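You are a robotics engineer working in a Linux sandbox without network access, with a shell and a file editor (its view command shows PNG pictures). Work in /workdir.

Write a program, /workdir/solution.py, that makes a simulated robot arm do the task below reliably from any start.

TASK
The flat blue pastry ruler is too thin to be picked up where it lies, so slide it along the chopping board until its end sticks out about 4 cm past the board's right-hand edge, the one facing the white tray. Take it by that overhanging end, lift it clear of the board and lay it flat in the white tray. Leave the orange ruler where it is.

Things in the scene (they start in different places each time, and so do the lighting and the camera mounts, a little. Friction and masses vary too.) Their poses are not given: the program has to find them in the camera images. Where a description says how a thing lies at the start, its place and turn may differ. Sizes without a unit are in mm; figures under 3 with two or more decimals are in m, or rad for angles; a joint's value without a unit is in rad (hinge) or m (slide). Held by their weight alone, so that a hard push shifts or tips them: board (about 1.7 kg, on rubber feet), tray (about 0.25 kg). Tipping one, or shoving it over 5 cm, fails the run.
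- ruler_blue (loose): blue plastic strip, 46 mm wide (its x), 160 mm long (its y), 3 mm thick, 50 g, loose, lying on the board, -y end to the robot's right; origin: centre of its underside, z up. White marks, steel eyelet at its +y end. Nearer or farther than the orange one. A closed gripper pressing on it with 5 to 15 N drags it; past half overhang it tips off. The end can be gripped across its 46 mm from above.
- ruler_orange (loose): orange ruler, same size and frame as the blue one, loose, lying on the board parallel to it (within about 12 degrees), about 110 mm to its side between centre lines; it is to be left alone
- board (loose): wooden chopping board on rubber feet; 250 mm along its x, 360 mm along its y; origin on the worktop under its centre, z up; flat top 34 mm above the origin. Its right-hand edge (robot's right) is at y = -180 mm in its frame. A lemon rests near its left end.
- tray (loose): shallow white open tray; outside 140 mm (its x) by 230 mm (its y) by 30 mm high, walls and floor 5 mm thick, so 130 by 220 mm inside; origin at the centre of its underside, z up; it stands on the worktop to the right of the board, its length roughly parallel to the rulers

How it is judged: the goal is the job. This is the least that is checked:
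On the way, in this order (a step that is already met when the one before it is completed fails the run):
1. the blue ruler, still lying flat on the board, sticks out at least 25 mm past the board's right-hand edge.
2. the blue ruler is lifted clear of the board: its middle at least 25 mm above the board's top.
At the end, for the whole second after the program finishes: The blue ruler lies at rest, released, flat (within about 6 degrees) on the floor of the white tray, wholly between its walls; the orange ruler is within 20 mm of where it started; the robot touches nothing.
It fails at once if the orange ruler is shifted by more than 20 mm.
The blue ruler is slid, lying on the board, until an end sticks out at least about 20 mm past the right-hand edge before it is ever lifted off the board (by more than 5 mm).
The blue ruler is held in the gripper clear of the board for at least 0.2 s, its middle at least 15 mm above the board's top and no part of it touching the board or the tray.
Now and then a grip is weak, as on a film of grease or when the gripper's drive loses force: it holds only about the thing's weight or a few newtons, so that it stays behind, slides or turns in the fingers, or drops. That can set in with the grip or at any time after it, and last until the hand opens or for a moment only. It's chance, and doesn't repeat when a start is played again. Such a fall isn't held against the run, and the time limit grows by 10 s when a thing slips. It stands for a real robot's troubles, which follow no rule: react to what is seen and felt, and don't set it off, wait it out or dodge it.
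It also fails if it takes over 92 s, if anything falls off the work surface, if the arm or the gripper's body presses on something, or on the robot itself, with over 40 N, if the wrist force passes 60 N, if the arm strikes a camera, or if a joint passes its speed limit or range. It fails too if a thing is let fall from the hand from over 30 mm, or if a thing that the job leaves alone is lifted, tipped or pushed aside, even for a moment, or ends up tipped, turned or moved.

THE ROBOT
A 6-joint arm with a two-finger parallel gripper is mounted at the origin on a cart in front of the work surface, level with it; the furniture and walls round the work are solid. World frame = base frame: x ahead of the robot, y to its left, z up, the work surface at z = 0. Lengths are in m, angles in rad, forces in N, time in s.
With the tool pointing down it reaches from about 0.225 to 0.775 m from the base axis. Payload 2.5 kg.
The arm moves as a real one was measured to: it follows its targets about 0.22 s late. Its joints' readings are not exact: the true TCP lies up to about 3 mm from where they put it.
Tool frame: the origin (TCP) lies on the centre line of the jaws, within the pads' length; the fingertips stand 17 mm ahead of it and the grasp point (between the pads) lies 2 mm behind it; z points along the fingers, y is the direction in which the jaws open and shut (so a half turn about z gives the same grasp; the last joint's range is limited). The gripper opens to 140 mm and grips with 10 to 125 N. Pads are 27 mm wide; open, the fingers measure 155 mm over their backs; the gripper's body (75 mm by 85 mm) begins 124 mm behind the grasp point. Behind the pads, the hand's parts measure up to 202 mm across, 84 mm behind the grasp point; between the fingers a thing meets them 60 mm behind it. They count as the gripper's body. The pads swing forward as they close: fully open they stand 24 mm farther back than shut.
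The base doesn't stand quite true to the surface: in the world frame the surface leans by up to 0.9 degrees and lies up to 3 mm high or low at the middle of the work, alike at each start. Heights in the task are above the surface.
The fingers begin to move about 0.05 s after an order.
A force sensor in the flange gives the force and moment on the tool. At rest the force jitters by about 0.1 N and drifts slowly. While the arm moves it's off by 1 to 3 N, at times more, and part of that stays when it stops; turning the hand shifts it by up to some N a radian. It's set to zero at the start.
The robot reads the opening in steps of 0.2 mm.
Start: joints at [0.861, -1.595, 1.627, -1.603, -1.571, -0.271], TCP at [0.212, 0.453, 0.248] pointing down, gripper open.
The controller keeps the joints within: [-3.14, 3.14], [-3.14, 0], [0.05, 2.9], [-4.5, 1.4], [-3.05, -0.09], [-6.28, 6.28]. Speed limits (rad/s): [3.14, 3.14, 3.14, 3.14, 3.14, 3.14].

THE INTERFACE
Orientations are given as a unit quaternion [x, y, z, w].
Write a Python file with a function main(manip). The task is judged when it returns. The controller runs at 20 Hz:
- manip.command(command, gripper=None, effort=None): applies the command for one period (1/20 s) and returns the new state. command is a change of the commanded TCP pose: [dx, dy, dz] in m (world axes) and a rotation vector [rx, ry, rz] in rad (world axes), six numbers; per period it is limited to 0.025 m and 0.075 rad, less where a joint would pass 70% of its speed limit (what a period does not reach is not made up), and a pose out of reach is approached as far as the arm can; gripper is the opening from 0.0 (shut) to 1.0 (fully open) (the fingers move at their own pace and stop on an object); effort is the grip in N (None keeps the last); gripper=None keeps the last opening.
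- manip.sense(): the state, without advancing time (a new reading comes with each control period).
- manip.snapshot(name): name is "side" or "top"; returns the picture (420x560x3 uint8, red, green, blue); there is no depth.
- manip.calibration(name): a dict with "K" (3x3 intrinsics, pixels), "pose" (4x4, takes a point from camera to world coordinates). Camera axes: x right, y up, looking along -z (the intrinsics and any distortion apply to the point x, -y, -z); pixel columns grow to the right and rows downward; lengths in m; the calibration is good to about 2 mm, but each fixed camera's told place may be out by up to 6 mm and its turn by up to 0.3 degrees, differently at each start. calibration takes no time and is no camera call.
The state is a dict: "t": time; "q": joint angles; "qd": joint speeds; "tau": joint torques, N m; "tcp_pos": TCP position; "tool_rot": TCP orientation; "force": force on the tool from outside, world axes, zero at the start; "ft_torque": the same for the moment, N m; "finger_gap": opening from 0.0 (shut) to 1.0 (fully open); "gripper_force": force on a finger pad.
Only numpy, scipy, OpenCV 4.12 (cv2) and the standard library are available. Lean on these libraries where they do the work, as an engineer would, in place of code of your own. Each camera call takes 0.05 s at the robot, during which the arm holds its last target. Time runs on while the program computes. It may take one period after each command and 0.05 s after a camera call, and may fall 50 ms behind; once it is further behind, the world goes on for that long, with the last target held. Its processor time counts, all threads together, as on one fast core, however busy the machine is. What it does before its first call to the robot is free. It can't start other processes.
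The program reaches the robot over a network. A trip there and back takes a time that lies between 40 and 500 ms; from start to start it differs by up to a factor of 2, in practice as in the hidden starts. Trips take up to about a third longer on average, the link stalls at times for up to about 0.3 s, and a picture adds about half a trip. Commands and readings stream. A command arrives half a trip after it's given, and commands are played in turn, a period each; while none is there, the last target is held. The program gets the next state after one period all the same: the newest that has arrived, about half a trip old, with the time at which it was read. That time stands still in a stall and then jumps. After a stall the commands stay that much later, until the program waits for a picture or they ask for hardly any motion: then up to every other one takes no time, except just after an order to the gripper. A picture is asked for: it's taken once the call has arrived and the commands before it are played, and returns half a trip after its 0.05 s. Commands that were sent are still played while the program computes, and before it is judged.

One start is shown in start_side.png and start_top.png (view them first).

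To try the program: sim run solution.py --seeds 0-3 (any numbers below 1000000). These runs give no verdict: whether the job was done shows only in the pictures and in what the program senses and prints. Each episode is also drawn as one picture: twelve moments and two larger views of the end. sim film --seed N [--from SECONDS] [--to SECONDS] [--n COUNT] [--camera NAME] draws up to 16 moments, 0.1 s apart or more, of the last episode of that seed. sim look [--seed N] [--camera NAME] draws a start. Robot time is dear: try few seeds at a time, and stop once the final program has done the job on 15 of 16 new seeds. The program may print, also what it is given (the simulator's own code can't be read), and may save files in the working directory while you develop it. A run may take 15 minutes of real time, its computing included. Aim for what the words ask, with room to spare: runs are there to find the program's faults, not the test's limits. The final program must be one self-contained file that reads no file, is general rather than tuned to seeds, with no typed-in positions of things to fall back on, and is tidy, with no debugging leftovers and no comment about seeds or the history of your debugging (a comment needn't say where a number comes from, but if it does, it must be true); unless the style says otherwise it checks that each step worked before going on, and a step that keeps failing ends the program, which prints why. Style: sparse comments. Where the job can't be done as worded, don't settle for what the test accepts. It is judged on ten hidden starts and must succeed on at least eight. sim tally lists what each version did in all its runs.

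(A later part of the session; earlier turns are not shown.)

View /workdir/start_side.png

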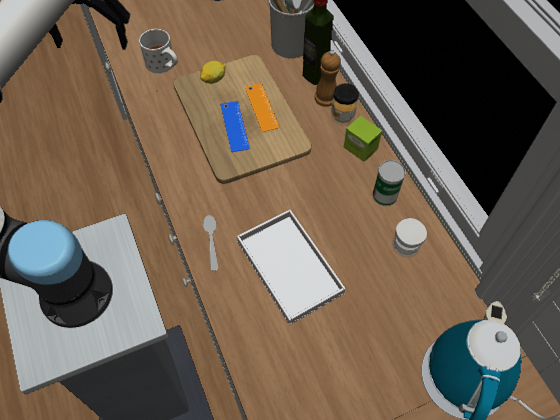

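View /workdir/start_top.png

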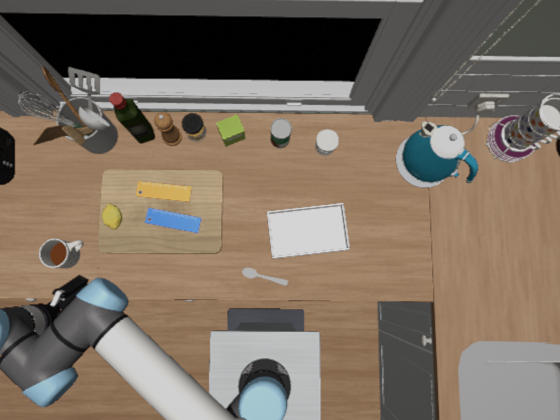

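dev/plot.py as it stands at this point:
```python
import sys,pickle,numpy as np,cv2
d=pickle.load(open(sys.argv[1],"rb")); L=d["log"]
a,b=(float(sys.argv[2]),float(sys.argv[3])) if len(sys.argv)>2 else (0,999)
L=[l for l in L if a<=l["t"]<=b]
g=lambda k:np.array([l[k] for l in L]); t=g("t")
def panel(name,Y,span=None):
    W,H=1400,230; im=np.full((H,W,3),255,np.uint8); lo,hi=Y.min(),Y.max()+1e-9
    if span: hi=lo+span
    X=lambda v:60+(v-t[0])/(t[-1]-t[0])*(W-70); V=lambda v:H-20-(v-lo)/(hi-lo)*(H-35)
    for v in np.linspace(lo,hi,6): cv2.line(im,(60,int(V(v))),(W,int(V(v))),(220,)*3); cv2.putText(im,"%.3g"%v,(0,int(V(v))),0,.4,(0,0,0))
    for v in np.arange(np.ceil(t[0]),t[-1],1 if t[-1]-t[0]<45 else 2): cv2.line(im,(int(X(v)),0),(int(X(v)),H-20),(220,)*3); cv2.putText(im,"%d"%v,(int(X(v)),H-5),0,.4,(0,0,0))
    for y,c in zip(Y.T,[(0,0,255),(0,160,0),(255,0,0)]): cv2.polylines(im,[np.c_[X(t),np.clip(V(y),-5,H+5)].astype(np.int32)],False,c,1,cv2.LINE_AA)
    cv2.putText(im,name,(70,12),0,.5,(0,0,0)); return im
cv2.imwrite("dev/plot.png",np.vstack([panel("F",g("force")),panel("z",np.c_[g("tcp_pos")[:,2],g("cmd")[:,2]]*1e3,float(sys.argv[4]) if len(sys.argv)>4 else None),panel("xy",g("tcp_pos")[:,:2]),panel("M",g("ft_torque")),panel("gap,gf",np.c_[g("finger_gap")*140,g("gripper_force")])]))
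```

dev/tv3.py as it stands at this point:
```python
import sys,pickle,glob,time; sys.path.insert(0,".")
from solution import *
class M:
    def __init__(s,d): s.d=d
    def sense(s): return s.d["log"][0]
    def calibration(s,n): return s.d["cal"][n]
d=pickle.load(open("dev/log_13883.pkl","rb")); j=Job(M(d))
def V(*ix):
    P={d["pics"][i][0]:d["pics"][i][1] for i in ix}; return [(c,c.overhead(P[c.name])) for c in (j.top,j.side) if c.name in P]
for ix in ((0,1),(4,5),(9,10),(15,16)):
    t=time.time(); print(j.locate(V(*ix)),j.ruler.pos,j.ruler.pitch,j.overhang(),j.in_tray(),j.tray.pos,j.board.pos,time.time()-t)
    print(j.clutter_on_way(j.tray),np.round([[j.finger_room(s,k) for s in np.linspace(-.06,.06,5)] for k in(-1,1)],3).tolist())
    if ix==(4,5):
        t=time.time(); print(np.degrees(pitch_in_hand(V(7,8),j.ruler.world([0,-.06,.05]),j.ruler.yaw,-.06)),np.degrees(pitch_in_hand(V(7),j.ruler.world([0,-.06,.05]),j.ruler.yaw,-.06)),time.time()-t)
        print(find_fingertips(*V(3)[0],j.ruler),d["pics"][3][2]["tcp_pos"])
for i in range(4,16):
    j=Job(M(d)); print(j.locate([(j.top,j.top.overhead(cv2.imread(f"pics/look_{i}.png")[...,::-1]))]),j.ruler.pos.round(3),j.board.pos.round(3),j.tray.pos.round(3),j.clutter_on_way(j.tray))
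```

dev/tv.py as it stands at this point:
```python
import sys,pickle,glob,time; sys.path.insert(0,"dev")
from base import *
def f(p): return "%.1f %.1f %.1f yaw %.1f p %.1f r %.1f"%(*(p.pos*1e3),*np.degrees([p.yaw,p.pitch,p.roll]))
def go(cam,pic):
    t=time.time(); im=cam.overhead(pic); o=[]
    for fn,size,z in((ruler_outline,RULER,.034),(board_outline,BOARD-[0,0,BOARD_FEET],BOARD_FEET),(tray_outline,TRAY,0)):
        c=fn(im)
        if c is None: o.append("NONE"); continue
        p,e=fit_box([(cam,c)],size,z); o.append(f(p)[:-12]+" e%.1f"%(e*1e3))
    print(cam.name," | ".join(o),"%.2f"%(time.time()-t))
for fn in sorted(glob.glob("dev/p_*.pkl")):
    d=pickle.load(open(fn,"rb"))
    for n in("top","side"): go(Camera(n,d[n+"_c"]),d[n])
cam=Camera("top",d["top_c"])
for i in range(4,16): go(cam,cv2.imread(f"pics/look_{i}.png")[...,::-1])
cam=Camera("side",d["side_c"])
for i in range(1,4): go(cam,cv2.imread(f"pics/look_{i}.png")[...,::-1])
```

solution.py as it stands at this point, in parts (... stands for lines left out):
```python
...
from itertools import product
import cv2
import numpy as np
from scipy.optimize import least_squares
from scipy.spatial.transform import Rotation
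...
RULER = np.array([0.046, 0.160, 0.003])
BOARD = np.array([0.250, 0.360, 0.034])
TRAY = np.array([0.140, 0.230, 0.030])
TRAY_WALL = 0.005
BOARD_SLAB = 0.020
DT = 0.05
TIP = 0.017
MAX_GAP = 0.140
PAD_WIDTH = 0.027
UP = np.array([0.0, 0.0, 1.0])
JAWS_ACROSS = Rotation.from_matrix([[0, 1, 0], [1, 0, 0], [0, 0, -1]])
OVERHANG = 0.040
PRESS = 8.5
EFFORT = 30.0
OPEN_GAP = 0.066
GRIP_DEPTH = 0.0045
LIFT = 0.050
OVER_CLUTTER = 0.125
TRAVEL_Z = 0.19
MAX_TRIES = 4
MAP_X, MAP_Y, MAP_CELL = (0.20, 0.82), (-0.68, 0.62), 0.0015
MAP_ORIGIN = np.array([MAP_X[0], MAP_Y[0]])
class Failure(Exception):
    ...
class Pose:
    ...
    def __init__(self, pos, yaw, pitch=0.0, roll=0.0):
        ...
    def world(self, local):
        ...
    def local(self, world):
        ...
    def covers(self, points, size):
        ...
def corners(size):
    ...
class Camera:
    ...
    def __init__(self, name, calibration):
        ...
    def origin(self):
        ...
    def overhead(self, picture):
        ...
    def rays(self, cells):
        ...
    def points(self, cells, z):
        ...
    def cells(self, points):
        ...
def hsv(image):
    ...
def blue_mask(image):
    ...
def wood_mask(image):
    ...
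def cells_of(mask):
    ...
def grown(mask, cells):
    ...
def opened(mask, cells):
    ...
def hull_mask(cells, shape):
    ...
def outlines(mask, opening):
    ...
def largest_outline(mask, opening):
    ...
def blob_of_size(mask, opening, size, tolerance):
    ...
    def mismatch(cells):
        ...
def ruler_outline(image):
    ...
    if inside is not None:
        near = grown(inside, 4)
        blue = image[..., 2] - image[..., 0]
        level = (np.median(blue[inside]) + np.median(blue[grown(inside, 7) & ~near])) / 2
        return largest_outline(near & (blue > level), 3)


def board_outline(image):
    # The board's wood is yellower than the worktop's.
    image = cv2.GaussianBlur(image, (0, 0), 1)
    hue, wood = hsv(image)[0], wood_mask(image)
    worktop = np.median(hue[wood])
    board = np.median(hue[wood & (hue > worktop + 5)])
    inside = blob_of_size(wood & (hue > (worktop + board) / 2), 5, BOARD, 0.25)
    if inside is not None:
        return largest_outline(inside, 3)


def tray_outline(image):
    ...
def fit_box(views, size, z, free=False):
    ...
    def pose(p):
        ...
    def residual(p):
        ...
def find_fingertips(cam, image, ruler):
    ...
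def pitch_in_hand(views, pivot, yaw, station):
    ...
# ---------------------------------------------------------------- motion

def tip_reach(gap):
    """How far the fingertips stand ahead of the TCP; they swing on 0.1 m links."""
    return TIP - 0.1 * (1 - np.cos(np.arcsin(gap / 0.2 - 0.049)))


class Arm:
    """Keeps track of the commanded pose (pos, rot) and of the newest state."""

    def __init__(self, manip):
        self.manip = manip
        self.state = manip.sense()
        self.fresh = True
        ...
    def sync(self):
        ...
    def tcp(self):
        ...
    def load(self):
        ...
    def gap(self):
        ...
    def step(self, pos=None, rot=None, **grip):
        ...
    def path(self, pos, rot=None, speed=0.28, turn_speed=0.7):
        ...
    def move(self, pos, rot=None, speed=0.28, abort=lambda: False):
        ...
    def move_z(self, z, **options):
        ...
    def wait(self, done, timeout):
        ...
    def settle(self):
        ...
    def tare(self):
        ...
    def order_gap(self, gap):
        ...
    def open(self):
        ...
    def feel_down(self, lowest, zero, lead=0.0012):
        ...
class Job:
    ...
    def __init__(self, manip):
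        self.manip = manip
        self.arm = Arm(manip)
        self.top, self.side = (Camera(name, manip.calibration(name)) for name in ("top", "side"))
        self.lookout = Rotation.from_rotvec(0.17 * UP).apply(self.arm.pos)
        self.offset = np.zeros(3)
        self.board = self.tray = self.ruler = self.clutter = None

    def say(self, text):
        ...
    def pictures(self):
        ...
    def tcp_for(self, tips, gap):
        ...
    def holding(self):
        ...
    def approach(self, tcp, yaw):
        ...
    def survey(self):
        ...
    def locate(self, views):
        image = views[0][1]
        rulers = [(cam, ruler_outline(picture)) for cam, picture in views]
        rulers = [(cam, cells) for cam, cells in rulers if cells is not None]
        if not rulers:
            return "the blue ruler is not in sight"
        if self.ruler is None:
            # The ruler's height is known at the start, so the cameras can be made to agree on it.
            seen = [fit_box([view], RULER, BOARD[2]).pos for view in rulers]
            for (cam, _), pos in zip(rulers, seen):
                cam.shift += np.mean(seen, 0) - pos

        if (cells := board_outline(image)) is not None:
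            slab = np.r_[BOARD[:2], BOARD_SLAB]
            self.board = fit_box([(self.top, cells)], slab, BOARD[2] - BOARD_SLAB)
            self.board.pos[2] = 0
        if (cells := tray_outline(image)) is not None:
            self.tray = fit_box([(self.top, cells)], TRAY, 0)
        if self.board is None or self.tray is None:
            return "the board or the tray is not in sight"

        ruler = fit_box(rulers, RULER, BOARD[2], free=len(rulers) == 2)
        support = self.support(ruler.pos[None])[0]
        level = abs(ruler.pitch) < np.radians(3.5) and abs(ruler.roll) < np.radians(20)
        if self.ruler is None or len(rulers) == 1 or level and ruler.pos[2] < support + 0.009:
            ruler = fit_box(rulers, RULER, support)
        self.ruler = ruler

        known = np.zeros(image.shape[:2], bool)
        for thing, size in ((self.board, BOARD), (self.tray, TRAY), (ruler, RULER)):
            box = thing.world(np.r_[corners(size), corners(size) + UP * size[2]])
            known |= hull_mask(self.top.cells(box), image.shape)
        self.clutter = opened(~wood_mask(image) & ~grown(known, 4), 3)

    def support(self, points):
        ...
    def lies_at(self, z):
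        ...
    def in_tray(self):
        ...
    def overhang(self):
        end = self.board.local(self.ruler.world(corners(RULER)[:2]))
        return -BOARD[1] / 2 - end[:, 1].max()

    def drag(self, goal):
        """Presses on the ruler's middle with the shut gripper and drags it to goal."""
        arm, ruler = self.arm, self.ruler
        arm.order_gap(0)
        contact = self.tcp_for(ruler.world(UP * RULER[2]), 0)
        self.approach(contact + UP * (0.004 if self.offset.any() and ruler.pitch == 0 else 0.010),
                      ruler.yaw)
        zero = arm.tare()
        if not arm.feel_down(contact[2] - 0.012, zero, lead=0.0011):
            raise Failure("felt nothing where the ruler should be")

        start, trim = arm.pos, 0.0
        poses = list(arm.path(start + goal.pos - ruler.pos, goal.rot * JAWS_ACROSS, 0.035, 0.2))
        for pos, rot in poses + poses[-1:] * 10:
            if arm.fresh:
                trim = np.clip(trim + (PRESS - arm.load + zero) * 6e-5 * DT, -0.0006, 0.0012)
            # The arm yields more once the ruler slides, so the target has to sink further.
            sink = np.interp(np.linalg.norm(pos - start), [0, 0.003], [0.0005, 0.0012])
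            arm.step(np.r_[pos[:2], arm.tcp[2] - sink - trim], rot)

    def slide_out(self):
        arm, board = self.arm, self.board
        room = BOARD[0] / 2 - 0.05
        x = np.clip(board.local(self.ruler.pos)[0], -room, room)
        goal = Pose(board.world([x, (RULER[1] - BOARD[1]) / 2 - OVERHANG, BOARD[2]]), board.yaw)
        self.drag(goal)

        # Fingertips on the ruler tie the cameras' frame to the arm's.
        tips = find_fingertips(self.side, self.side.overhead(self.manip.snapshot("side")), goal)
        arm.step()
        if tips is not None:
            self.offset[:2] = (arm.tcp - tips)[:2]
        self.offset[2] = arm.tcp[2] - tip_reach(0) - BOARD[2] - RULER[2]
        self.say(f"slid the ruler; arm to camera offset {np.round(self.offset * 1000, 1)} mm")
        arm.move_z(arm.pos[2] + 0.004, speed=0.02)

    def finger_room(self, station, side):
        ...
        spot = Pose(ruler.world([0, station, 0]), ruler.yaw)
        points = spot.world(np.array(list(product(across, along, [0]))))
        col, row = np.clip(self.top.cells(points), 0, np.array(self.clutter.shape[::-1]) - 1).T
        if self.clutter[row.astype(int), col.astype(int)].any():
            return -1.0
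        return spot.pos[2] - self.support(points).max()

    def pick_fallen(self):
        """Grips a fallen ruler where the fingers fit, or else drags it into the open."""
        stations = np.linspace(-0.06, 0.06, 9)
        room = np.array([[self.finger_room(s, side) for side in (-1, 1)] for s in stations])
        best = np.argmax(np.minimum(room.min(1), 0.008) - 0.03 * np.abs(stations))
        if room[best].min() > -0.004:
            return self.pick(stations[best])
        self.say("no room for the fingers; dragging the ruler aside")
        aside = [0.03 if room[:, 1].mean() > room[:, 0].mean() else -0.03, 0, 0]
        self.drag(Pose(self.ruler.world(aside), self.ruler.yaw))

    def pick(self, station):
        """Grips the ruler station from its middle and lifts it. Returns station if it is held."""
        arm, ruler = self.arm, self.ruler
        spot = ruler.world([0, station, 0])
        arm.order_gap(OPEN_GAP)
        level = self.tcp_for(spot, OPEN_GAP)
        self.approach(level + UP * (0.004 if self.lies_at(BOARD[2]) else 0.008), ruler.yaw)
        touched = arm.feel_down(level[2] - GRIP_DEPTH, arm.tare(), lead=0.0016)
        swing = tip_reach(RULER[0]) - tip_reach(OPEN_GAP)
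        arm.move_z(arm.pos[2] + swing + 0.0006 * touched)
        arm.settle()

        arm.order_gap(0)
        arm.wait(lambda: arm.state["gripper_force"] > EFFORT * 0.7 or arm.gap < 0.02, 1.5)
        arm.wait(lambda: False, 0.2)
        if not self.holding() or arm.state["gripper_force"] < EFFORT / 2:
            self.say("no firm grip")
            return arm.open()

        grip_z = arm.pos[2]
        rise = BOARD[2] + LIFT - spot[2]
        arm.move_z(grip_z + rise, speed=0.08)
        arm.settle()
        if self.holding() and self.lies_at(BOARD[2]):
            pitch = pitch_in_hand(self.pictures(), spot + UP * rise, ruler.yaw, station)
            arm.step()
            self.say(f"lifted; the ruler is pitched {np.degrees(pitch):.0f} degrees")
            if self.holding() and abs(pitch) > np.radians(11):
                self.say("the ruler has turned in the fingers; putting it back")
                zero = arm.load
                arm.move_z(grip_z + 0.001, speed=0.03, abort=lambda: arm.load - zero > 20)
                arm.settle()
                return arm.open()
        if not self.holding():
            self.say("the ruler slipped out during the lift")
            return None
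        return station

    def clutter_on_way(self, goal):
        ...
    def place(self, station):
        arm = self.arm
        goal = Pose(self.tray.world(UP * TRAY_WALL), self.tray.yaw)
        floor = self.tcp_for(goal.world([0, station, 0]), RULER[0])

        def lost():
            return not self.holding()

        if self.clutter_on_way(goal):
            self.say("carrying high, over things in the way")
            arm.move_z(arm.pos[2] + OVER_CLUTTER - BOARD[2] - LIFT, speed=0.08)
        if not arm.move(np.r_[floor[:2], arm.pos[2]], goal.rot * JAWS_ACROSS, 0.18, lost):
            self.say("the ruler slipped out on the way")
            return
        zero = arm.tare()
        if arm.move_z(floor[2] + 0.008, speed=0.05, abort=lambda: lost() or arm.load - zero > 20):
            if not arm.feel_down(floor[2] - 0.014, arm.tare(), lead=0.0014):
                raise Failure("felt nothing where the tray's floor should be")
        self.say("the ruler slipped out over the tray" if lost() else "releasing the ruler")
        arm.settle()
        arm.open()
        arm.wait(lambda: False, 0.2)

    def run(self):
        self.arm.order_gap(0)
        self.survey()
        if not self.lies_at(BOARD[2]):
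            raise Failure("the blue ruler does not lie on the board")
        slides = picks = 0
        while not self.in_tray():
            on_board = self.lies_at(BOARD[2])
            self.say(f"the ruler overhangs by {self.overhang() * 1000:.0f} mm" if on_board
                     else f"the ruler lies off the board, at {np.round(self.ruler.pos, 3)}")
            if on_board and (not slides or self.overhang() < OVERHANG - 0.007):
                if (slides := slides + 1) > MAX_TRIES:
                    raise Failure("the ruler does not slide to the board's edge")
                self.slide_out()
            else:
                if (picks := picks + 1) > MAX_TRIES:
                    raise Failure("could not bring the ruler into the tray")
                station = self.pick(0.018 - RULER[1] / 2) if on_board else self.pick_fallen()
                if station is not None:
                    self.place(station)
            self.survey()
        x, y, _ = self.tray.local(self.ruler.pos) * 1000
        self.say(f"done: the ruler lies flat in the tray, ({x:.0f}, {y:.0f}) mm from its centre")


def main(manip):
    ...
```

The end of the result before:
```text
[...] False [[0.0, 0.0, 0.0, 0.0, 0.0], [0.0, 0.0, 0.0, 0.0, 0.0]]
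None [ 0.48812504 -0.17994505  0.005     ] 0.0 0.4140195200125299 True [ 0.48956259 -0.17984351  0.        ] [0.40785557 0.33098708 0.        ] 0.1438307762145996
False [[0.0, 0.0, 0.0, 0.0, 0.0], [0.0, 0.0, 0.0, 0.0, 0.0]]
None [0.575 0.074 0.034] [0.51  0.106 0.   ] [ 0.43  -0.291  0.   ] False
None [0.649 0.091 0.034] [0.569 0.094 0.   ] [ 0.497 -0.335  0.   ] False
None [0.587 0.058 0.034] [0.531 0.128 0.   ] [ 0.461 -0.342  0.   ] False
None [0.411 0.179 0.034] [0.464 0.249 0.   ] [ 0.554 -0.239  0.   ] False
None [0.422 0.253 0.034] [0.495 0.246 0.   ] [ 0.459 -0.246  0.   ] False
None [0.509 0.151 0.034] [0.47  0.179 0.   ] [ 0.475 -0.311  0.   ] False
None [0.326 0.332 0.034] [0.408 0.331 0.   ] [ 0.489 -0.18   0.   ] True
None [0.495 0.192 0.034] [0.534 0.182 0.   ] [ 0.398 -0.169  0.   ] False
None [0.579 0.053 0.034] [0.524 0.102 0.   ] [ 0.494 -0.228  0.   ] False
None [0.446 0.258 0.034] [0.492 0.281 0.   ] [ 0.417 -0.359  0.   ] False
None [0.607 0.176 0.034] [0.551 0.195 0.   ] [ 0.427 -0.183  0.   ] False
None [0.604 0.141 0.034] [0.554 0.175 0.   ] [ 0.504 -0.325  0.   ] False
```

```bash
cd /workdir; sed -i 's|room = BOARD\[0\] / 2 - 0.05|room = BOARD[0] / 2 - 0.06|' solution.py; cat solution.py dev/rec.py > dev/run.py; for s in 3 10 7 0; do sim run dev/run.py --seeds $s; done
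```

```text
seed 3: ran (47.59 s, 0.05 s of it while the program computed)
  peaks (forces smoothed over 0.04 s; joint_speed as a share of its limit): {'wrist_N': 12.59, 'joint_speed': 0.44}
  printed:
      2.1 s  the ruler overhangs by -100 mm
     15.0 s  slid the ruler; arm to camera offset [-0.1  3.6  1.3] mm
     20.1 s  the ruler overhangs by 40 mm
     30.9 s  lifted; the ruler is pitched -3 degrees
     39.7 s  releasing the ruler
     46.1 s  done: the ruler lies flat in the tray, (-1, 1) mm from its centre
    /workdir/dev/log_73806.pkl
seed 3 drawn, picture: /workdir/pics/film_5_3.png
1 run
seed 10: ran (50.05 s)
  peaks (forces smoothed over 0.04 s; joint_speed as a share of its limit): {'wrist_N': 14.9, 'joint_speed': 0.42}
  printed:
      2.5 s  the ruler overhangs by -65 mm
     15.6 s  slid the ruler; arm to camera offset [ 1.7 -6.3  0.9] mm
     21.0 s  the ruler overhangs by 39 mm
     33.1 s  lifted; the ruler is pitched 0 degrees
     41.8 s  releasing the ruler
     48.4 s  done: the ruler lies flat in the tray, (-1, 1) mm from its centre
    /workdir/dev/log_50615.pkl
seed 10 drawn, picture: /workdir/pics/film_6_10.png
1 run
seed 7: ran (65.42 s, 0.19 s of it while the program computed)
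  peaks (forces smoothed over 0.04 s; joint_speed as a share of its limit): {'wrist_N': 20.31, 'joint_speed': 0.5}
  printed:
      2.3 s  the ruler overhangs by -95 mm
     14.6 s  slid the ruler; arm to camera offset [ 3.3 -3.4  1.1] mm
     19.5 s  the ruler overhangs by 13 mm
     29.2 s  slid the ruler; arm to camera offset [ 2.8 -3.6  1.2] mm
     34.2 s  the ruler overhangs by 15 mm
     44.1 s  slid the ruler; arm to camera offset [ 3.2 -3.   1.1] mm
     49.0 s  the ruler overhangs by 16 mm
     58.8 s  slid the ruler; arm to camera offset [ 3.1 -3.5  1.1] mm
     63.9 s  the ruler overhangs by 16 mm
     63.9 s  gave up: the ruler does not slide to the board's edge
    /workdir/dev/log_66577.pkl
seed 7 drawn, picture: /workdir/pics/film_7_7.png
1 run
seed 0: ran (49.32 s)
  peaks (forces smoothed over 0.04 s; joint_speed as a share of its limit): {'wrist_N': 12.93, 'joint_speed': 0.42}
  printed:
      2.2 s  the ruler overhangs by -134 mm
     15.1 s  slid the ruler; arm to camera offset [ 0.9 -1.4  1.6] mm
     20.0 s  the ruler overhangs by 39 mm
     30.9 s  lifted; the ruler is pitched 0 degrees
     30.9 s  carrying high, over things in the way
     41.4 s  releasing the ruler
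     47.8 s  done: the ruler lies flat in the tray, (-2, 1) mm from its centre
    /workdir/dev/log_61345.pkl
seed 0 drawn, picture: /workdir/pics/film_8_0.png
1 run
```

View /workdir/pics/film_7_7.png

```bash
cd /workdir; python3 dev/plot.py dev/log_66577.pkl 4 31 10
```

View /workdir/dev/plot.png

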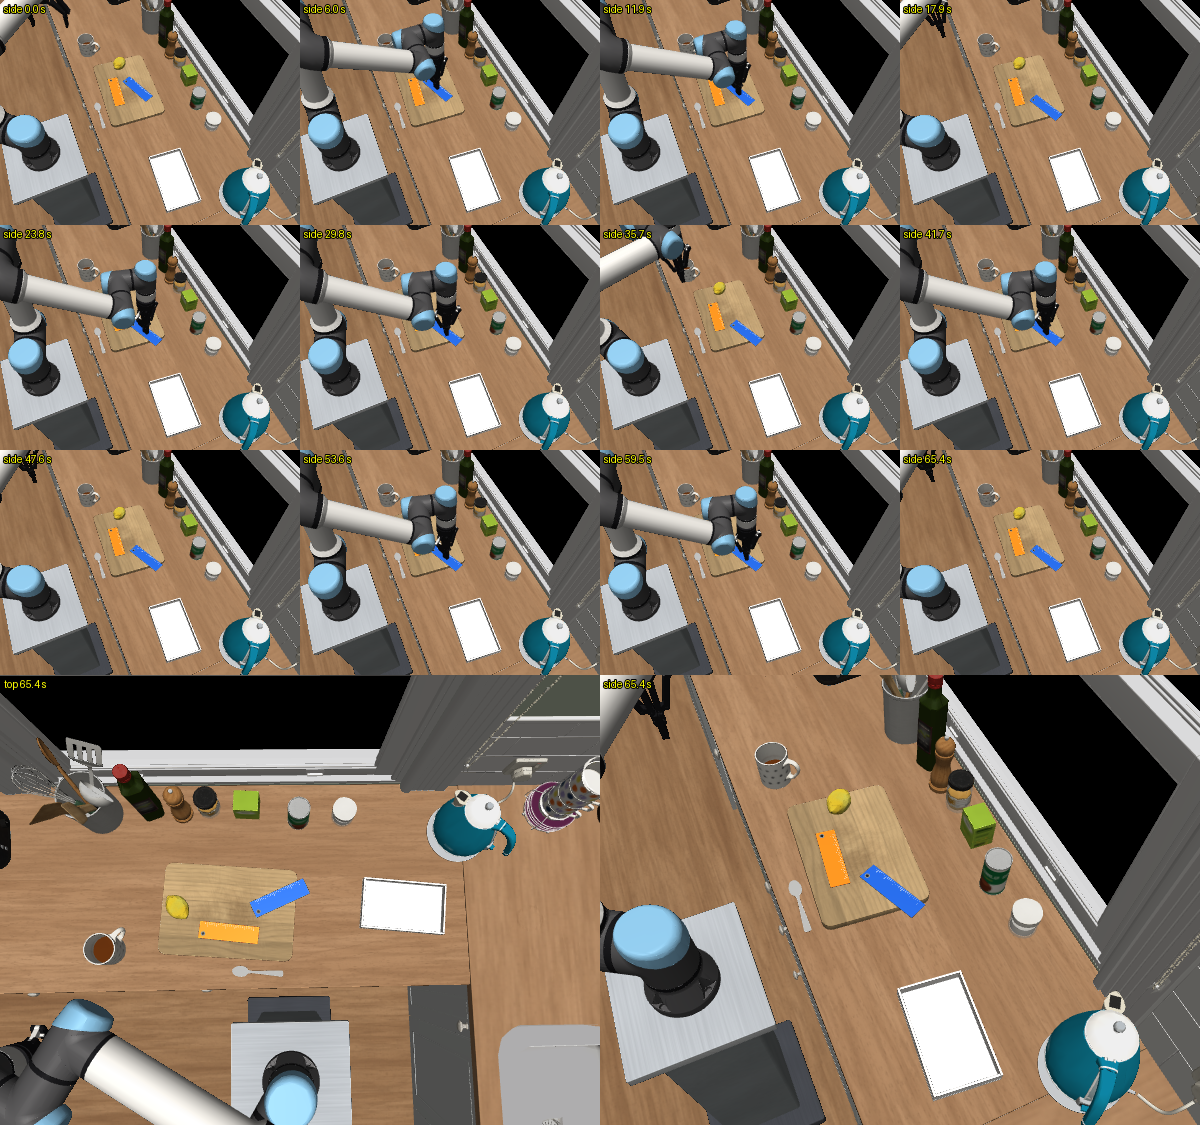

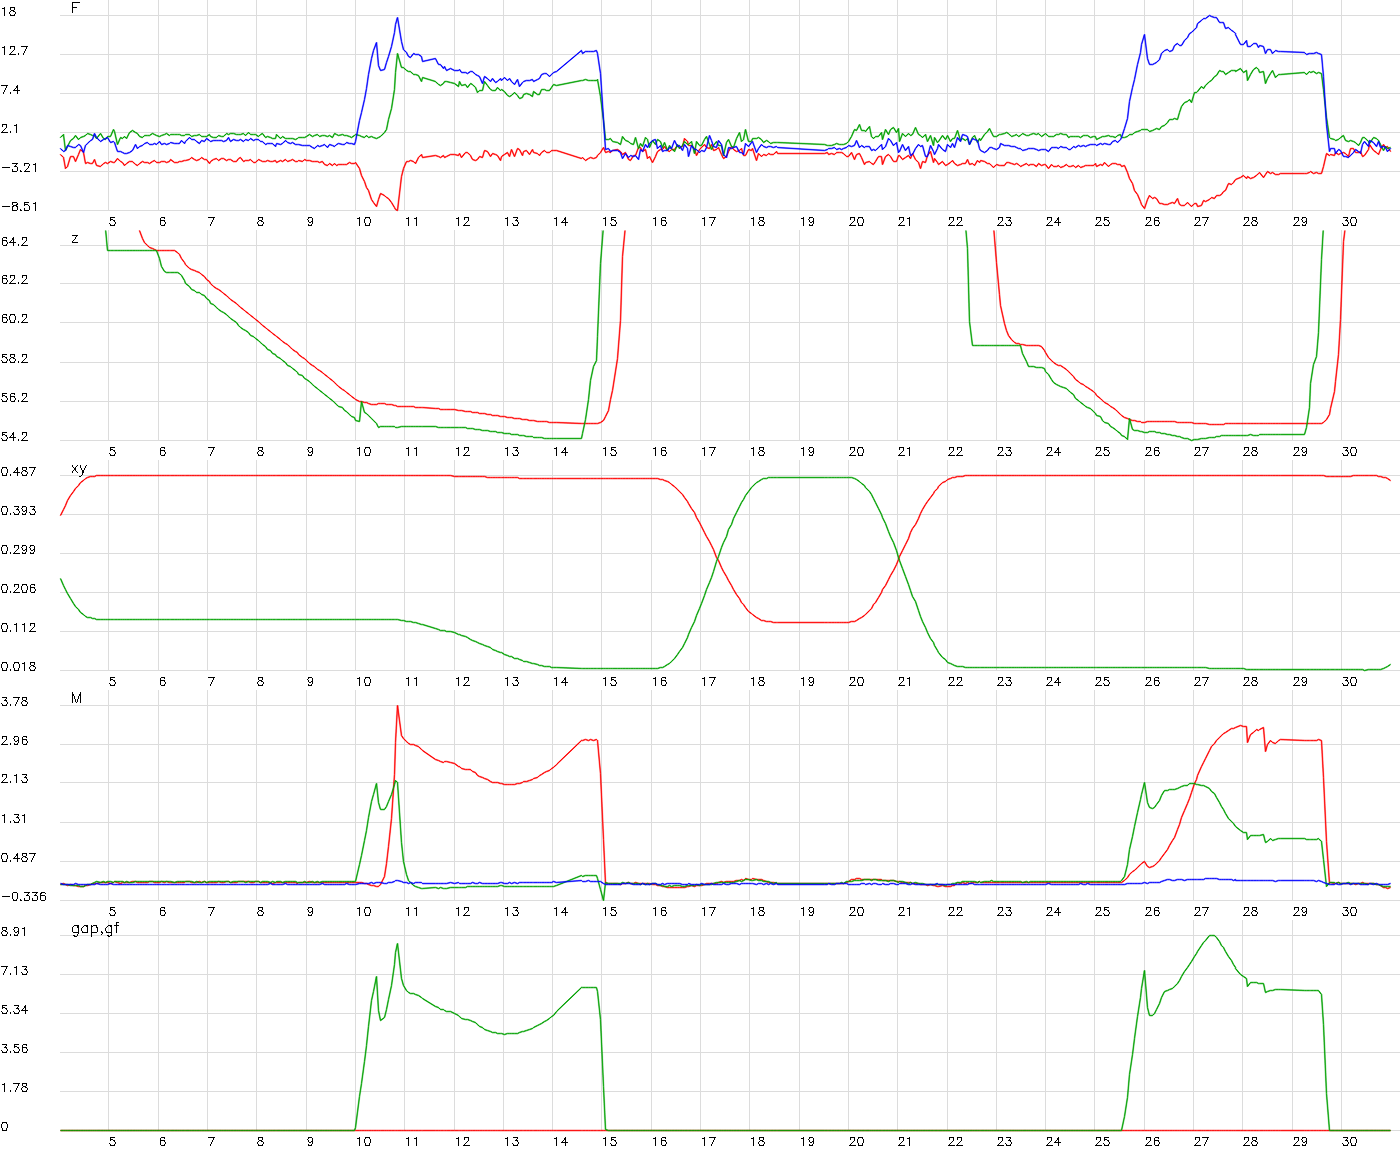

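```bash
cd /workdir; cat > dev/tv4.py <<'E'
import sys,pickle,glob,time; sys.path.insert(0,".")
from solution import *
class M:
    def __init__(s,d): s.d=d
    def sense(s): return s.d["log"][0]
    def calibration(s,n): return s.d["cal"][n]
for f in sys.argv[1:]:
  d=pickle.load(open(f,"rb")); j=Job(M(d)); P=d["pics"]; print(f)
  for i in range(len(P)-1):
    if P[i][0]=="top" and P[i][2]["tcp_pos"][2]>.24:
        j.locate([(j.top,j.top.overhead(P[i][1])),(j.side,j.side.overhead(P[i+1][1]))])
        print((j.board.local(j.ruler.pos)*1e3).round(1),np.degrees(j.ruler.yaw-j.board.yaw).round(1),"board",(j.board.pos*1e3).round(1),"tray",(j.tray.pos*1e3).round(1))
E
python3 dev/tv4.py dev/log_66577.pkl dev/log_73806.pkl dev/log_50615.pkl dev/log_61345.pkl; python3 dev/plot.py dev/log_50615.pkl 4 46 80
```

View /workdir/dev/plot.png

View /workdir/pics/film_5_3.png

```text
dev/log_66577.pkl
[ 40.8 -22.4  34. ] 25.0 board [447.  164.4   0. ] tray [ 458.7 -315.6    0. ]
[  44.  -133.9   34. ] 28.5 board [447.1 164.5   0. ] tray [ 458.7 -315.7    0. ]
[  44.4 -135.3   34. ] 28.3 board [447.1 164.5   0. ] tray [ 458.7 -315.7    0. ]
[  44.5 -136.2   34. ] 28.1 board [447.  164.5   0. ] tray [ 458.7 -315.7    0. ]
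[  44.9 -136.7   34. ] 28.2 board [447.  164.6   0. ] tray [ 458.7 -315.7    0. ]
dev/log_73806.pkl
[79.2 -3.9 34. ] 7.1 board [555.4 107.2   0. ] tray [ 489.2 -320.4    0. ]
[  65.9 -139.8   34. ] 0.0 board [555.4 107.5   0. ] tray [ 489.2 -320.5    0. ]
[ -76.6 -424.8    5. ] -11.9 board [555.4 107.3   0. ] tray [ 489.5 -320.8    0. ]
dev/log_50615.pkl
[ 60.3 -43.5  34. ] -15.4 board [513.2  98.3   0. ] tray [ 482.2 -233.9    0. ]
[  61.1 -138.7   34. ] -0.1 board [513.2  98.3   0. ] tray [ 482.2 -233.9    0. ]
[   1.5 -333.2    5. ] -1.1 board [513.2  98.3   0. ] tray [ 482.5 -234.2    0. ]
dev/log_61345.pkl
[71.  27.2 34. ] -11.9 board [499.4 199.9   0. ] tray [ 505.9 -287.9    0. ]
[  64.4 -139.5   34. ] -0.1 board [499.3 199.9   0. ] tray [ 505.9 -287.9    0. ]
[  72.6 -481.4    5. ] -2.8 board [499.4 200.    0. ] tray [ 506.2 -288.4    0. ]
```

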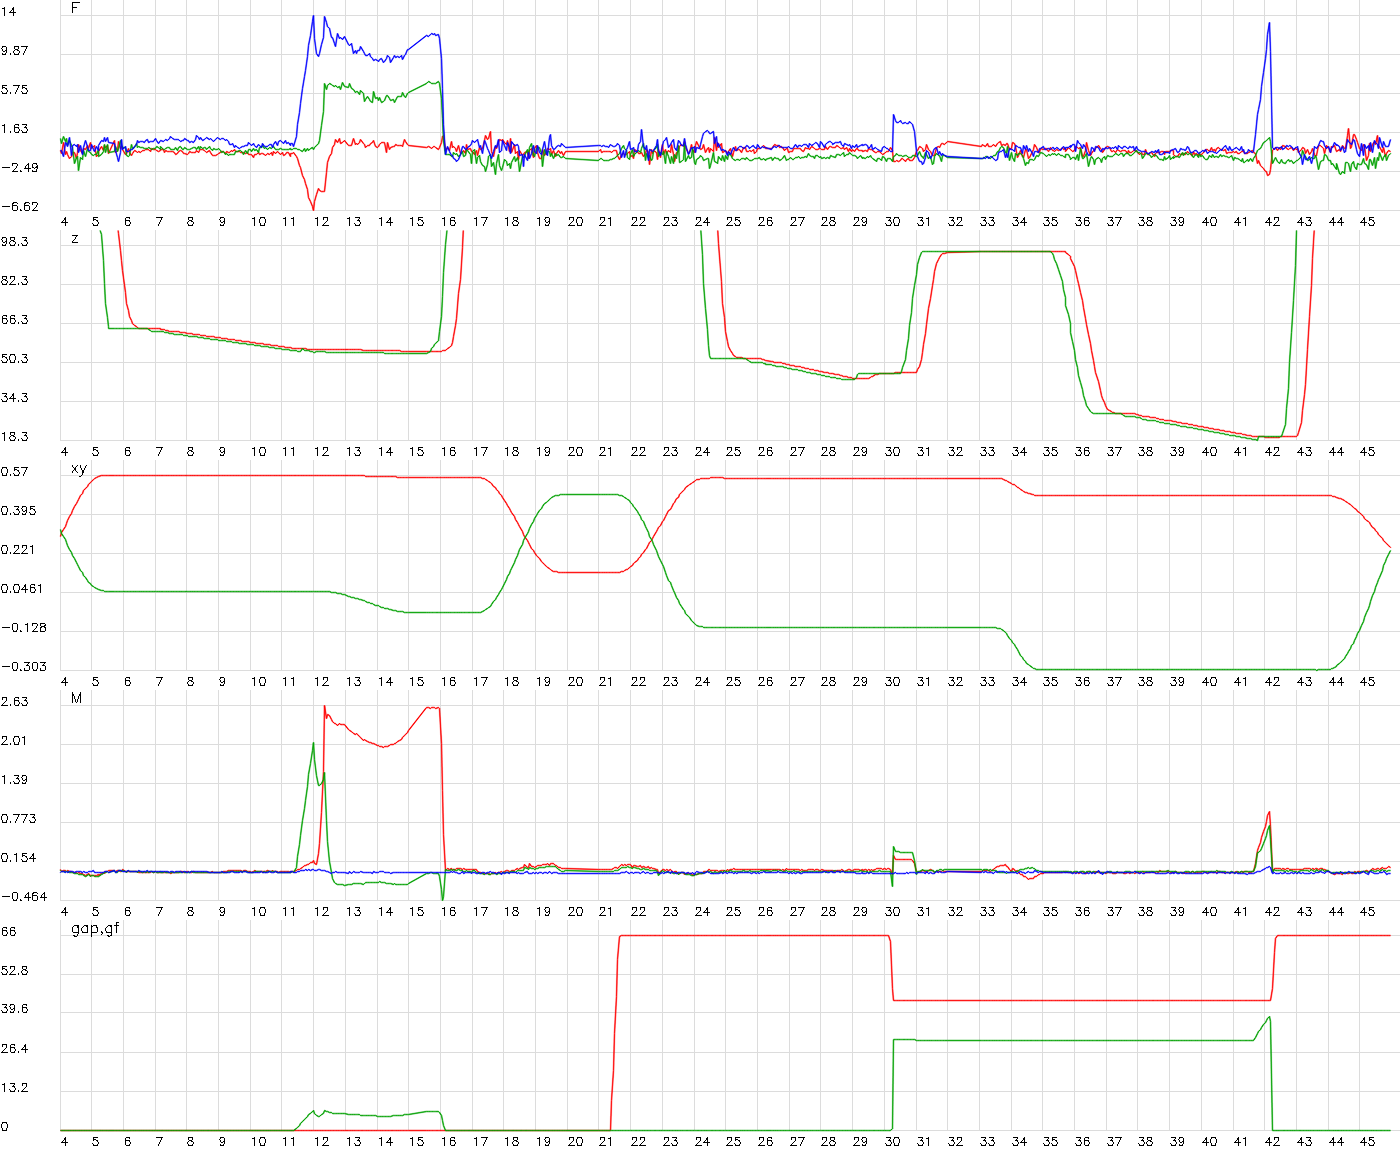

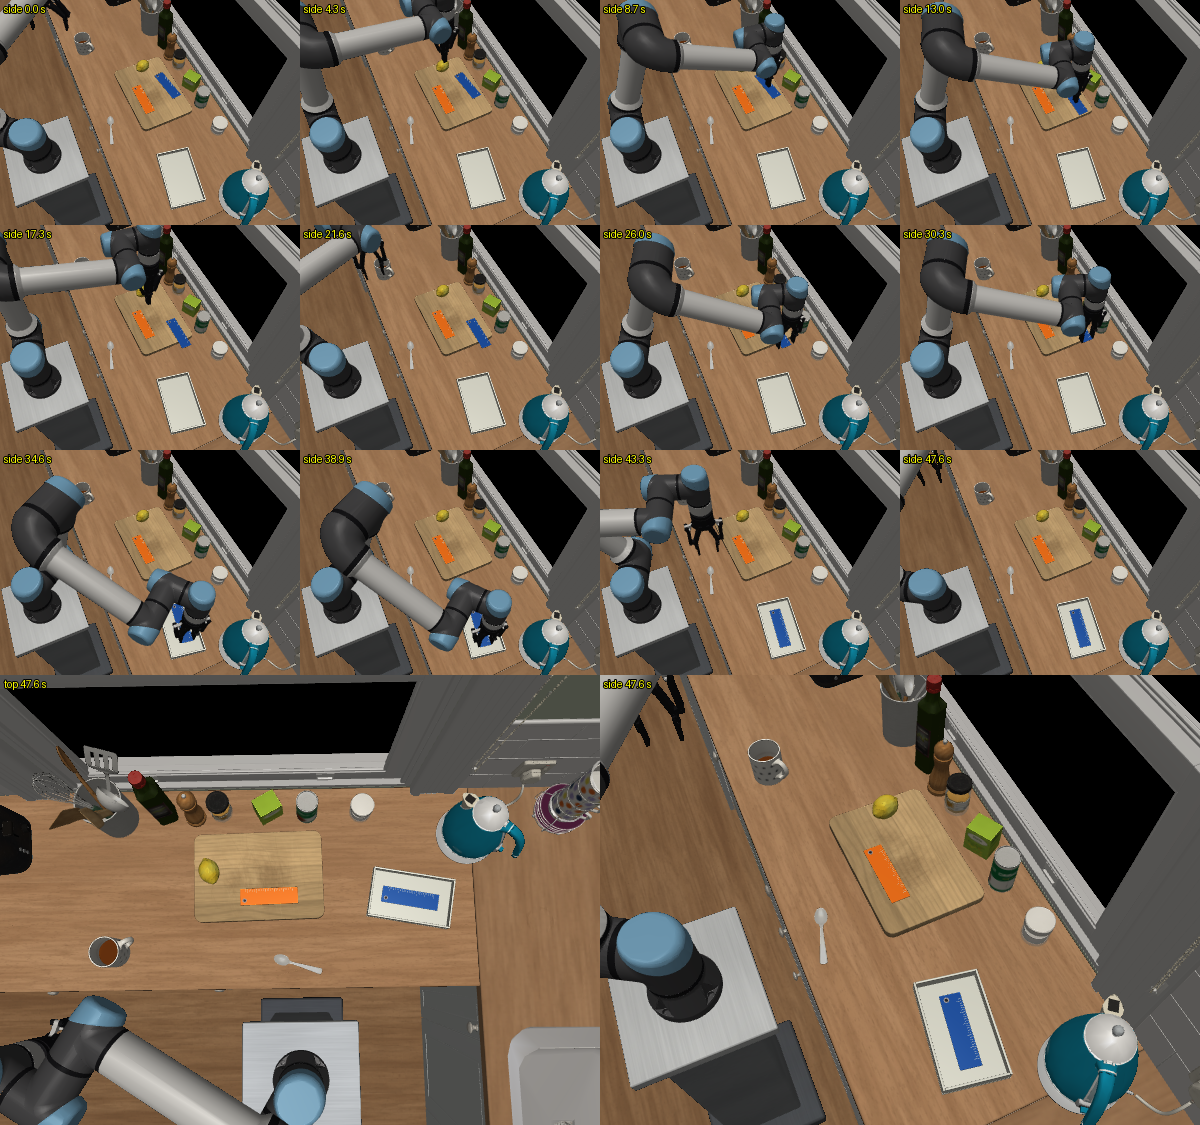

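```bash
cd /workdir; python3 - <<'E'
s=open("solution.py").read()
def rep(a,b):
    global s
    assert s.count(a)==1,a
    s=s.replace(a,b)
rep('''def board_outline(image):''','''def orange_outline(image):
    hue, sat, _ = hsv(image)
    vivid = (hue > 10) & (hue < 44) & (sat > np.median(sat) + 0.14)
    inside = blob_of_size(vivid, 7, RULER, 0.3)
    if inside is not None:
        return largest_outline(inside, 3)


def board_outline(image):''')
rep("self.board = self.tray = self.ruler = self.clutter = None","self.board = self.tray = self.ruler = self.orange = self.clutter = None")
rep('''        if self.board is None or self.tray is None:''','''        if (cells := orange_outline(image)) is not None:
            self.orange = fit_box([(self.top, cells)], RULER, BOARD[2])
        if self.board is None or self.tray is None:''')
rep('''        end = self.board.local(self.ruler.world(corners(RULER)[:2]))
        return -BOARD[1] / 2 - end[:, 1].max()
''','''        return -BOARD[1] / 2 - self.board.local(self.ruler.world([0, -RULER[1] / 2, 0]))[1]

    def skew(self):
        return self.ruler.yaw - self.board.yaw

    def grip_length(self):
        """How far in from the overhanging end the pads can reach without meeting the board."""
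        return (self.overhang() - finger_margin(self.skew())) / np.cos(self.skew())

    def lane(self):
        """The board x to slide to: in from the board's side, but clear of the orange ruler."""
        x = self.board.local(self.ruler.pos)[0]
        if self.orange is None:
            return x
        blue, orange = (self.board.local(r.world(corners(RULER)))[:, 0]
                        for r in (self.ruler, self.orange))
        away = np.sign(x - orange.mean())
        spare = (away * blue).min() - (away * orange).max() - 0.018
        inward = np.clip(x, -0.065, 0.065) - x
        return x + away * np.clip(away * inward, min(-spare, 0.01), None)
''')
rep('''class Arm:''','''def finger_margin(skew):
    """The overhang that the fingers take up behind the pads' reach, on a ruler lying askew."""
    return 0.003 + (OPEN_GAP / 2 + 0.008) * abs(np.sin(skew))


class Arm:''')
rep('''    def slide_out(self):
        arm, board = self.arm, self.board
        room = BOARD[0] / 2 - 0.05
        x = np.clip(board.local(self.ruler.pos)[0], -room, room)
        goal = Pose(board.world([x, (RULER[1] - BOARD[1]) / 2 - OVERHANG, BOARD[2]]), board.yaw)
'''.replace("0.05\n","0.06\n"),'''    def slide_out(self, square):
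        """Slides the ruler over the edge, if square turning it on the way (it may not follow)."""
        arm, board = self.arm, self.board
        skew = 0.0 if square else self.skew()
        overhang = max(OVERHANG, finger_margin(skew) + (PAD_WIDTH + 0.002) * np.cos(skew))
        inside = max(RULER[1] / 2 * np.cos(skew) - overhang, 0.020)
        goal = Pose(board.world([self.lane(), inside - BOARD[1] / 2, BOARD[2]]), board.yaw + skew)
''')
rep('''            if on_board and (not slides or self.overhang() < OVERHANG - 0.007):''','''            ready = self.overhang() > OVERHANG - 0.006 and (slides > 1 or self.grip_length() > 0.024)
            if on_board and not (slides and ready):''')
rep("                self.slide_out()","                self.slide_out(square=slides == 1 or abs(self.skew()) > np.radians(35))")
rep("station = self.pick(0.018 - RULER[1] / 2) if on_board else self.pick_fallen()","station = self.pick_end() if on_board else self.pick_fallen()")
rep('''    def pick_fallen(self):''','''    def pick_end(self):
        from_end = np.clip(self.grip_length() - PAD_WIDTH / 2, 0.012, 0.018)
        return self.pick(from_end - RULER[1] / 2)

    def pick_fallen(self):''')
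rep("[0, 0.003], [0.0005, 0.0012])","[0.0005, 0.004], [0.0005, 0.0011])")
rep("arm.tare(), lead=0.0016)","arm.tare(), lead=0.002)")
rep("arm.tare(), lead=0.0014)","arm.tare(), lead=0.0017)")
rep('''f"the ruler overhangs by {self.overhang() * 1000:.0f} mm" if on_board
                     else f"the ruler lies off the board, at {np.round(self.ruler.pos, 3)}")''','''f"the ruler overhangs by {self.overhang() * 1000:.0f} mm, "
                     f"{np.degrees(self.skew()):.0f} degrees askew" if on_board
                     else f"the ruler lies off the board, at {np.round(self.ruler.pos, 3)}")''')
open("solution.py","w").write(s)
E
cat > dev/tv5.py <<'E'
import sys,pickle,glob,time; sys.path.insert(0,".")
from solution import *
class M:
    def __init__(s,d): s.d=d
    def sense(s): return s.d["log"][0]
    def calibration(s,n): return s.d["cal"][n]
d=pickle.load(open("dev/log_13883.pkl","rb"))
for i in range(4,16):
    j=Job(M(d)); j.locate([(j.top,j.top.overhead(cv2.imread(f"pics/look_{i}.png")[...,::-1]))])
    print(j.board.local(j.ruler.pos).round(3),np.degrees(j.skew()).round(),j.orange and (j.board.local(j.orange.pos).round(3),np.degrees(j.orange.yaw-j.board.yaw).round()),j.lane().round(3))
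E
python3 dev/tv5.py
cat > dev/inj.py <<'E'

_cmd=Rec.command
def command(s,c,gripper=None,effort=None):
    if not hasattr(s,"ph"): s.ph=0; s.n=0
    st=s.log[-1] if s.log else None
    held=st is not None and st["gripper_force"]>20 and .28<st["finger_gap"]<.34
    if s.ph==0 and held: s.ph=1; s.p0=s.p.copy()
    if s.ph==1 and TRIG(s.p-s.p0): s.ph=2; gripper=WEAK/140; print("inject",st["t"])
    elif s.ph==2:
        s.n+=1
        if gripper is not None: s.ph=3
        elif s.n>DUR: s.ph=3; gripper=0
    return _cmd(s,c,gripper,effort)
Rec.command=command
E
mk(){ (cat solution.py dev/rec.py dev/inj.py; echo "TRIG=lambda d:$1; WEAK=$2; DUR=$3") > dev/run.py; sim run dev/run.py --seeds $4; }
mk "d[2]>0.002" 45.85 999 7; mk "d[1]<-0.2" 52 6 1
```

```text
[ 0.068 -0.024  0.034] -11.0 (array([-0.054, -0.013,  0.034]), np.float64(-4.0)) 0.065
[ 0.08  -0.004  0.034] 7.0 (array([-0.061, -0.028,  0.034]), np.float64(0.0)) 0.065
[ 0.064 -0.062  0.034] -1.0 (array([-0.055, -0.032,  0.034]), np.float64(-1.0)) 0.064
[-0.048 -0.073  0.034] -11.0 (array([0.05 , 0.   , 0.034]), np.float64(-3.0)) -0.048
[-0.074  0.001  0.034] -10.0 (array([ 0.056, -0.044,  0.034]), np.float64(4.0)) -0.065
[ 0.041 -0.024  0.034] 25.0 (array([-0.059, -0.009,  0.034]), np.float64(-3.0)) 0.041
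[-0.082  0.008  0.034] -1.0 (array([ 0.051, -0.025,  0.034]), np.float64(-3.0)) -0.065
[-0.038  0.012  0.034] -1.0 (array([ 0.047, -0.025,  0.034]), np.float64(-7.0)) -0.038
[ 0.06  -0.043  0.034] -16.0 (array([-0.055, -0.043,  0.034]), np.float64(-2.0)) 0.06
[-0.041 -0.03   0.034] -9.0 (array([ 0.06 , -0.02 ,  0.034]), np.float64(0.0)) -0.041
[ 0.058 -0.011  0.034] 4.0 (array([-0.057, -0.039,  0.034]), np.float64(0.0)) 0.058
[ 0.053 -0.031  0.034] 3.0 (array([-0.062, -0.002,  0.034]), np.float64(3.0)) 0.053
seed 7: ran (78.53 s, 0.23 s of it while the program computed)
  peaks (forces smoothed over 0.04 s; joint_speed as a share of its limit): {'wrist_N': 18.34, 'joint_speed': 0.5}
  printed:
      2.4 s  the ruler overhangs by -85 mm, 25 degrees askew
     14.7 s  slid the ruler; arm to camera offset [ 3.1 -3.4  1.1] mm
     19.7 s  the ruler overhangs by 24 mm, 29 degrees askew
     27.6 s  slid the ruler; arm to camera offset [ 3.3 -3.7  1. ] mm
     32.6 s  the ruler overhangs by 48 mm, 28 degrees askew
    inject 40.95
     43.2 s  lifted; the ruler is pitched -18 degrees
     43.2 s  the ruler has turned in the fingers; putting it back
     51.1 s  the ruler overhangs by 49 mm, 28 degrees askew
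     61.7 s  lifted; the ruler is pitched 0 degrees
     70.3 s  releasing the ruler
     77.0 s  done: the ruler lies flat in the tray, (1, 0) mm from its centre
    /workdir/dev/log_66577.pkl
seed 7 drawn, picture: /workdir/pics/film_9_7.png
1 run
seed 1: ran (38.7 s, 0.11 s of it while the program computed)
  peaks (forces smoothed over 0.04 s; joint_speed as a share of its limit): {'wrist_N': 15.17, 'joint_speed': 0.43}
  printed:
      2.2 s  the ruler overhangs by -47 mm, 6 degrees askew
     13.6 s  slid the ruler; arm to camera offset [ 2.5 -2.3  1.2] mm
     18.7 s  the ruler overhangs by 40 mm, 1 degrees askew
     28.8 s  lifted; the ruler is pitched -3 degrees
    inject 29.8833
     31.0 s  the ruler slipped out over the tray
     37.2 s  done: the ruler lies flat in the tray, (3, 17) mm from its centre
    /workdir/dev/log_59231.pkl
seed 1 drawn, picture: /workdir/pics/film_10_1.png
1 run
```

```bash
cd /workdir; cat > dev/mk.sh <<'E'
(cat solution.py dev/rec.py dev/inj.py; echo "TRIG=lambda d:$1; WEAK=$2; DUR=$3") > dev/run.py; sim run dev/run.py --seeds $4
E
sh dev/mk.sh "d[1]<-0.2" 52 6 2; sh dev/mk.sh "d[1]<-0.10" 52 6 4; sh dev/mk.sh "d[1]<-0.08" 45.85 10 6
```

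```text
seed 2: ran (63.27 s, 0.17 s of it while the program computed)
  peaks (forces smoothed over 0.04 s; joint_speed as a share of its limit): {'wrist_N': 21.66, 'joint_speed': 0.49}
  printed:
      2.1 s  the ruler overhangs by -76 mm, -11 degrees askew
     14.2 s  slid the ruler; arm to camera offset [-4.6 -5.3  1. ] mm
     19.5 s  the ruler overhangs by 37 mm, -10 degrees askew
     29.7 s  lifted; the ruler is pitched 0 degrees
    inject 30.8167
     32.3 s  the ruler slipped out over the tray
     38.6 s  the ruler lies off the board, at [ 0.451 -0.214  0.015]
     55.9 s  releasing the ruler
     61.8 s  done: the ruler lies flat in the tray, (-2, -2) mm from its centre
    /workdir/dev/log_21165.pkl
seed 2 drawn, picture: /workdir/pics/film_11_2.png
1 run
seed 4: ran (57.49 s, 0.16 s of it while the program computed)
  peaks (forces smoothed over 0.04 s; joint_speed as a share of its limit): {'wrist_N': 12.58, 'joint_speed': 0.43}
  printed:
      2.0 s  the ruler overhangs by -39 mm, -1 degrees askew
     13.0 s  slid the ruler; arm to camera offset [ 4.1 -1.1  1.2] mm
     17.9 s  the ruler overhangs by 39 mm, 0 degrees askew
     27.6 s  lifted; the ruler is pitched 0 degrees
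    inject 28.325
     29.0 s  the ruler slipped out on the way
     34.4 s  the ruler lies off the board, at [ 0.553 -0.115  0.015]
     50.0 s  releasing the ruler
     56.0 s  done: the ruler lies flat in the tray, (-2, 2) mm from its centre
    /workdir/dev/log_78169.pkl
seed 4 drawn, picture: /workdir/pics/film_12_4.png
1 run
seed 6: ran (71.37 s, 0.06 s of it while the program computed)
  peaks (forces smoothed over 0.04 s; joint_speed as a share of its limit): {'wrist_N': 20.97, 'joint_speed': 0.44}
  printed:
      2.1 s  the ruler overhangs by -102 mm, -10 degrees askew
     14.1 s  slid the ruler; arm to camera offset [-1.6 -3.7  1.7] mm
     18.4 s  the ruler overhangs by 39 mm, -3 degrees askew
     28.5 s  lifted; the ruler is pitched 0 degrees
    inject 29.175
     38.3 s  releasing the ruler
     44.6 s  the ruler lies off the board, at [ 0.458 -0.235  0.016]
     63.6 s  releasing the ruler
     69.8 s  done: the ruler lies flat in the tray, (-2, -2) mm from its centre
    /workdir/dev/log_90167.pkl
seed 6 drawn, picture: /workdir/pics/film_13_6.png
1 run
```

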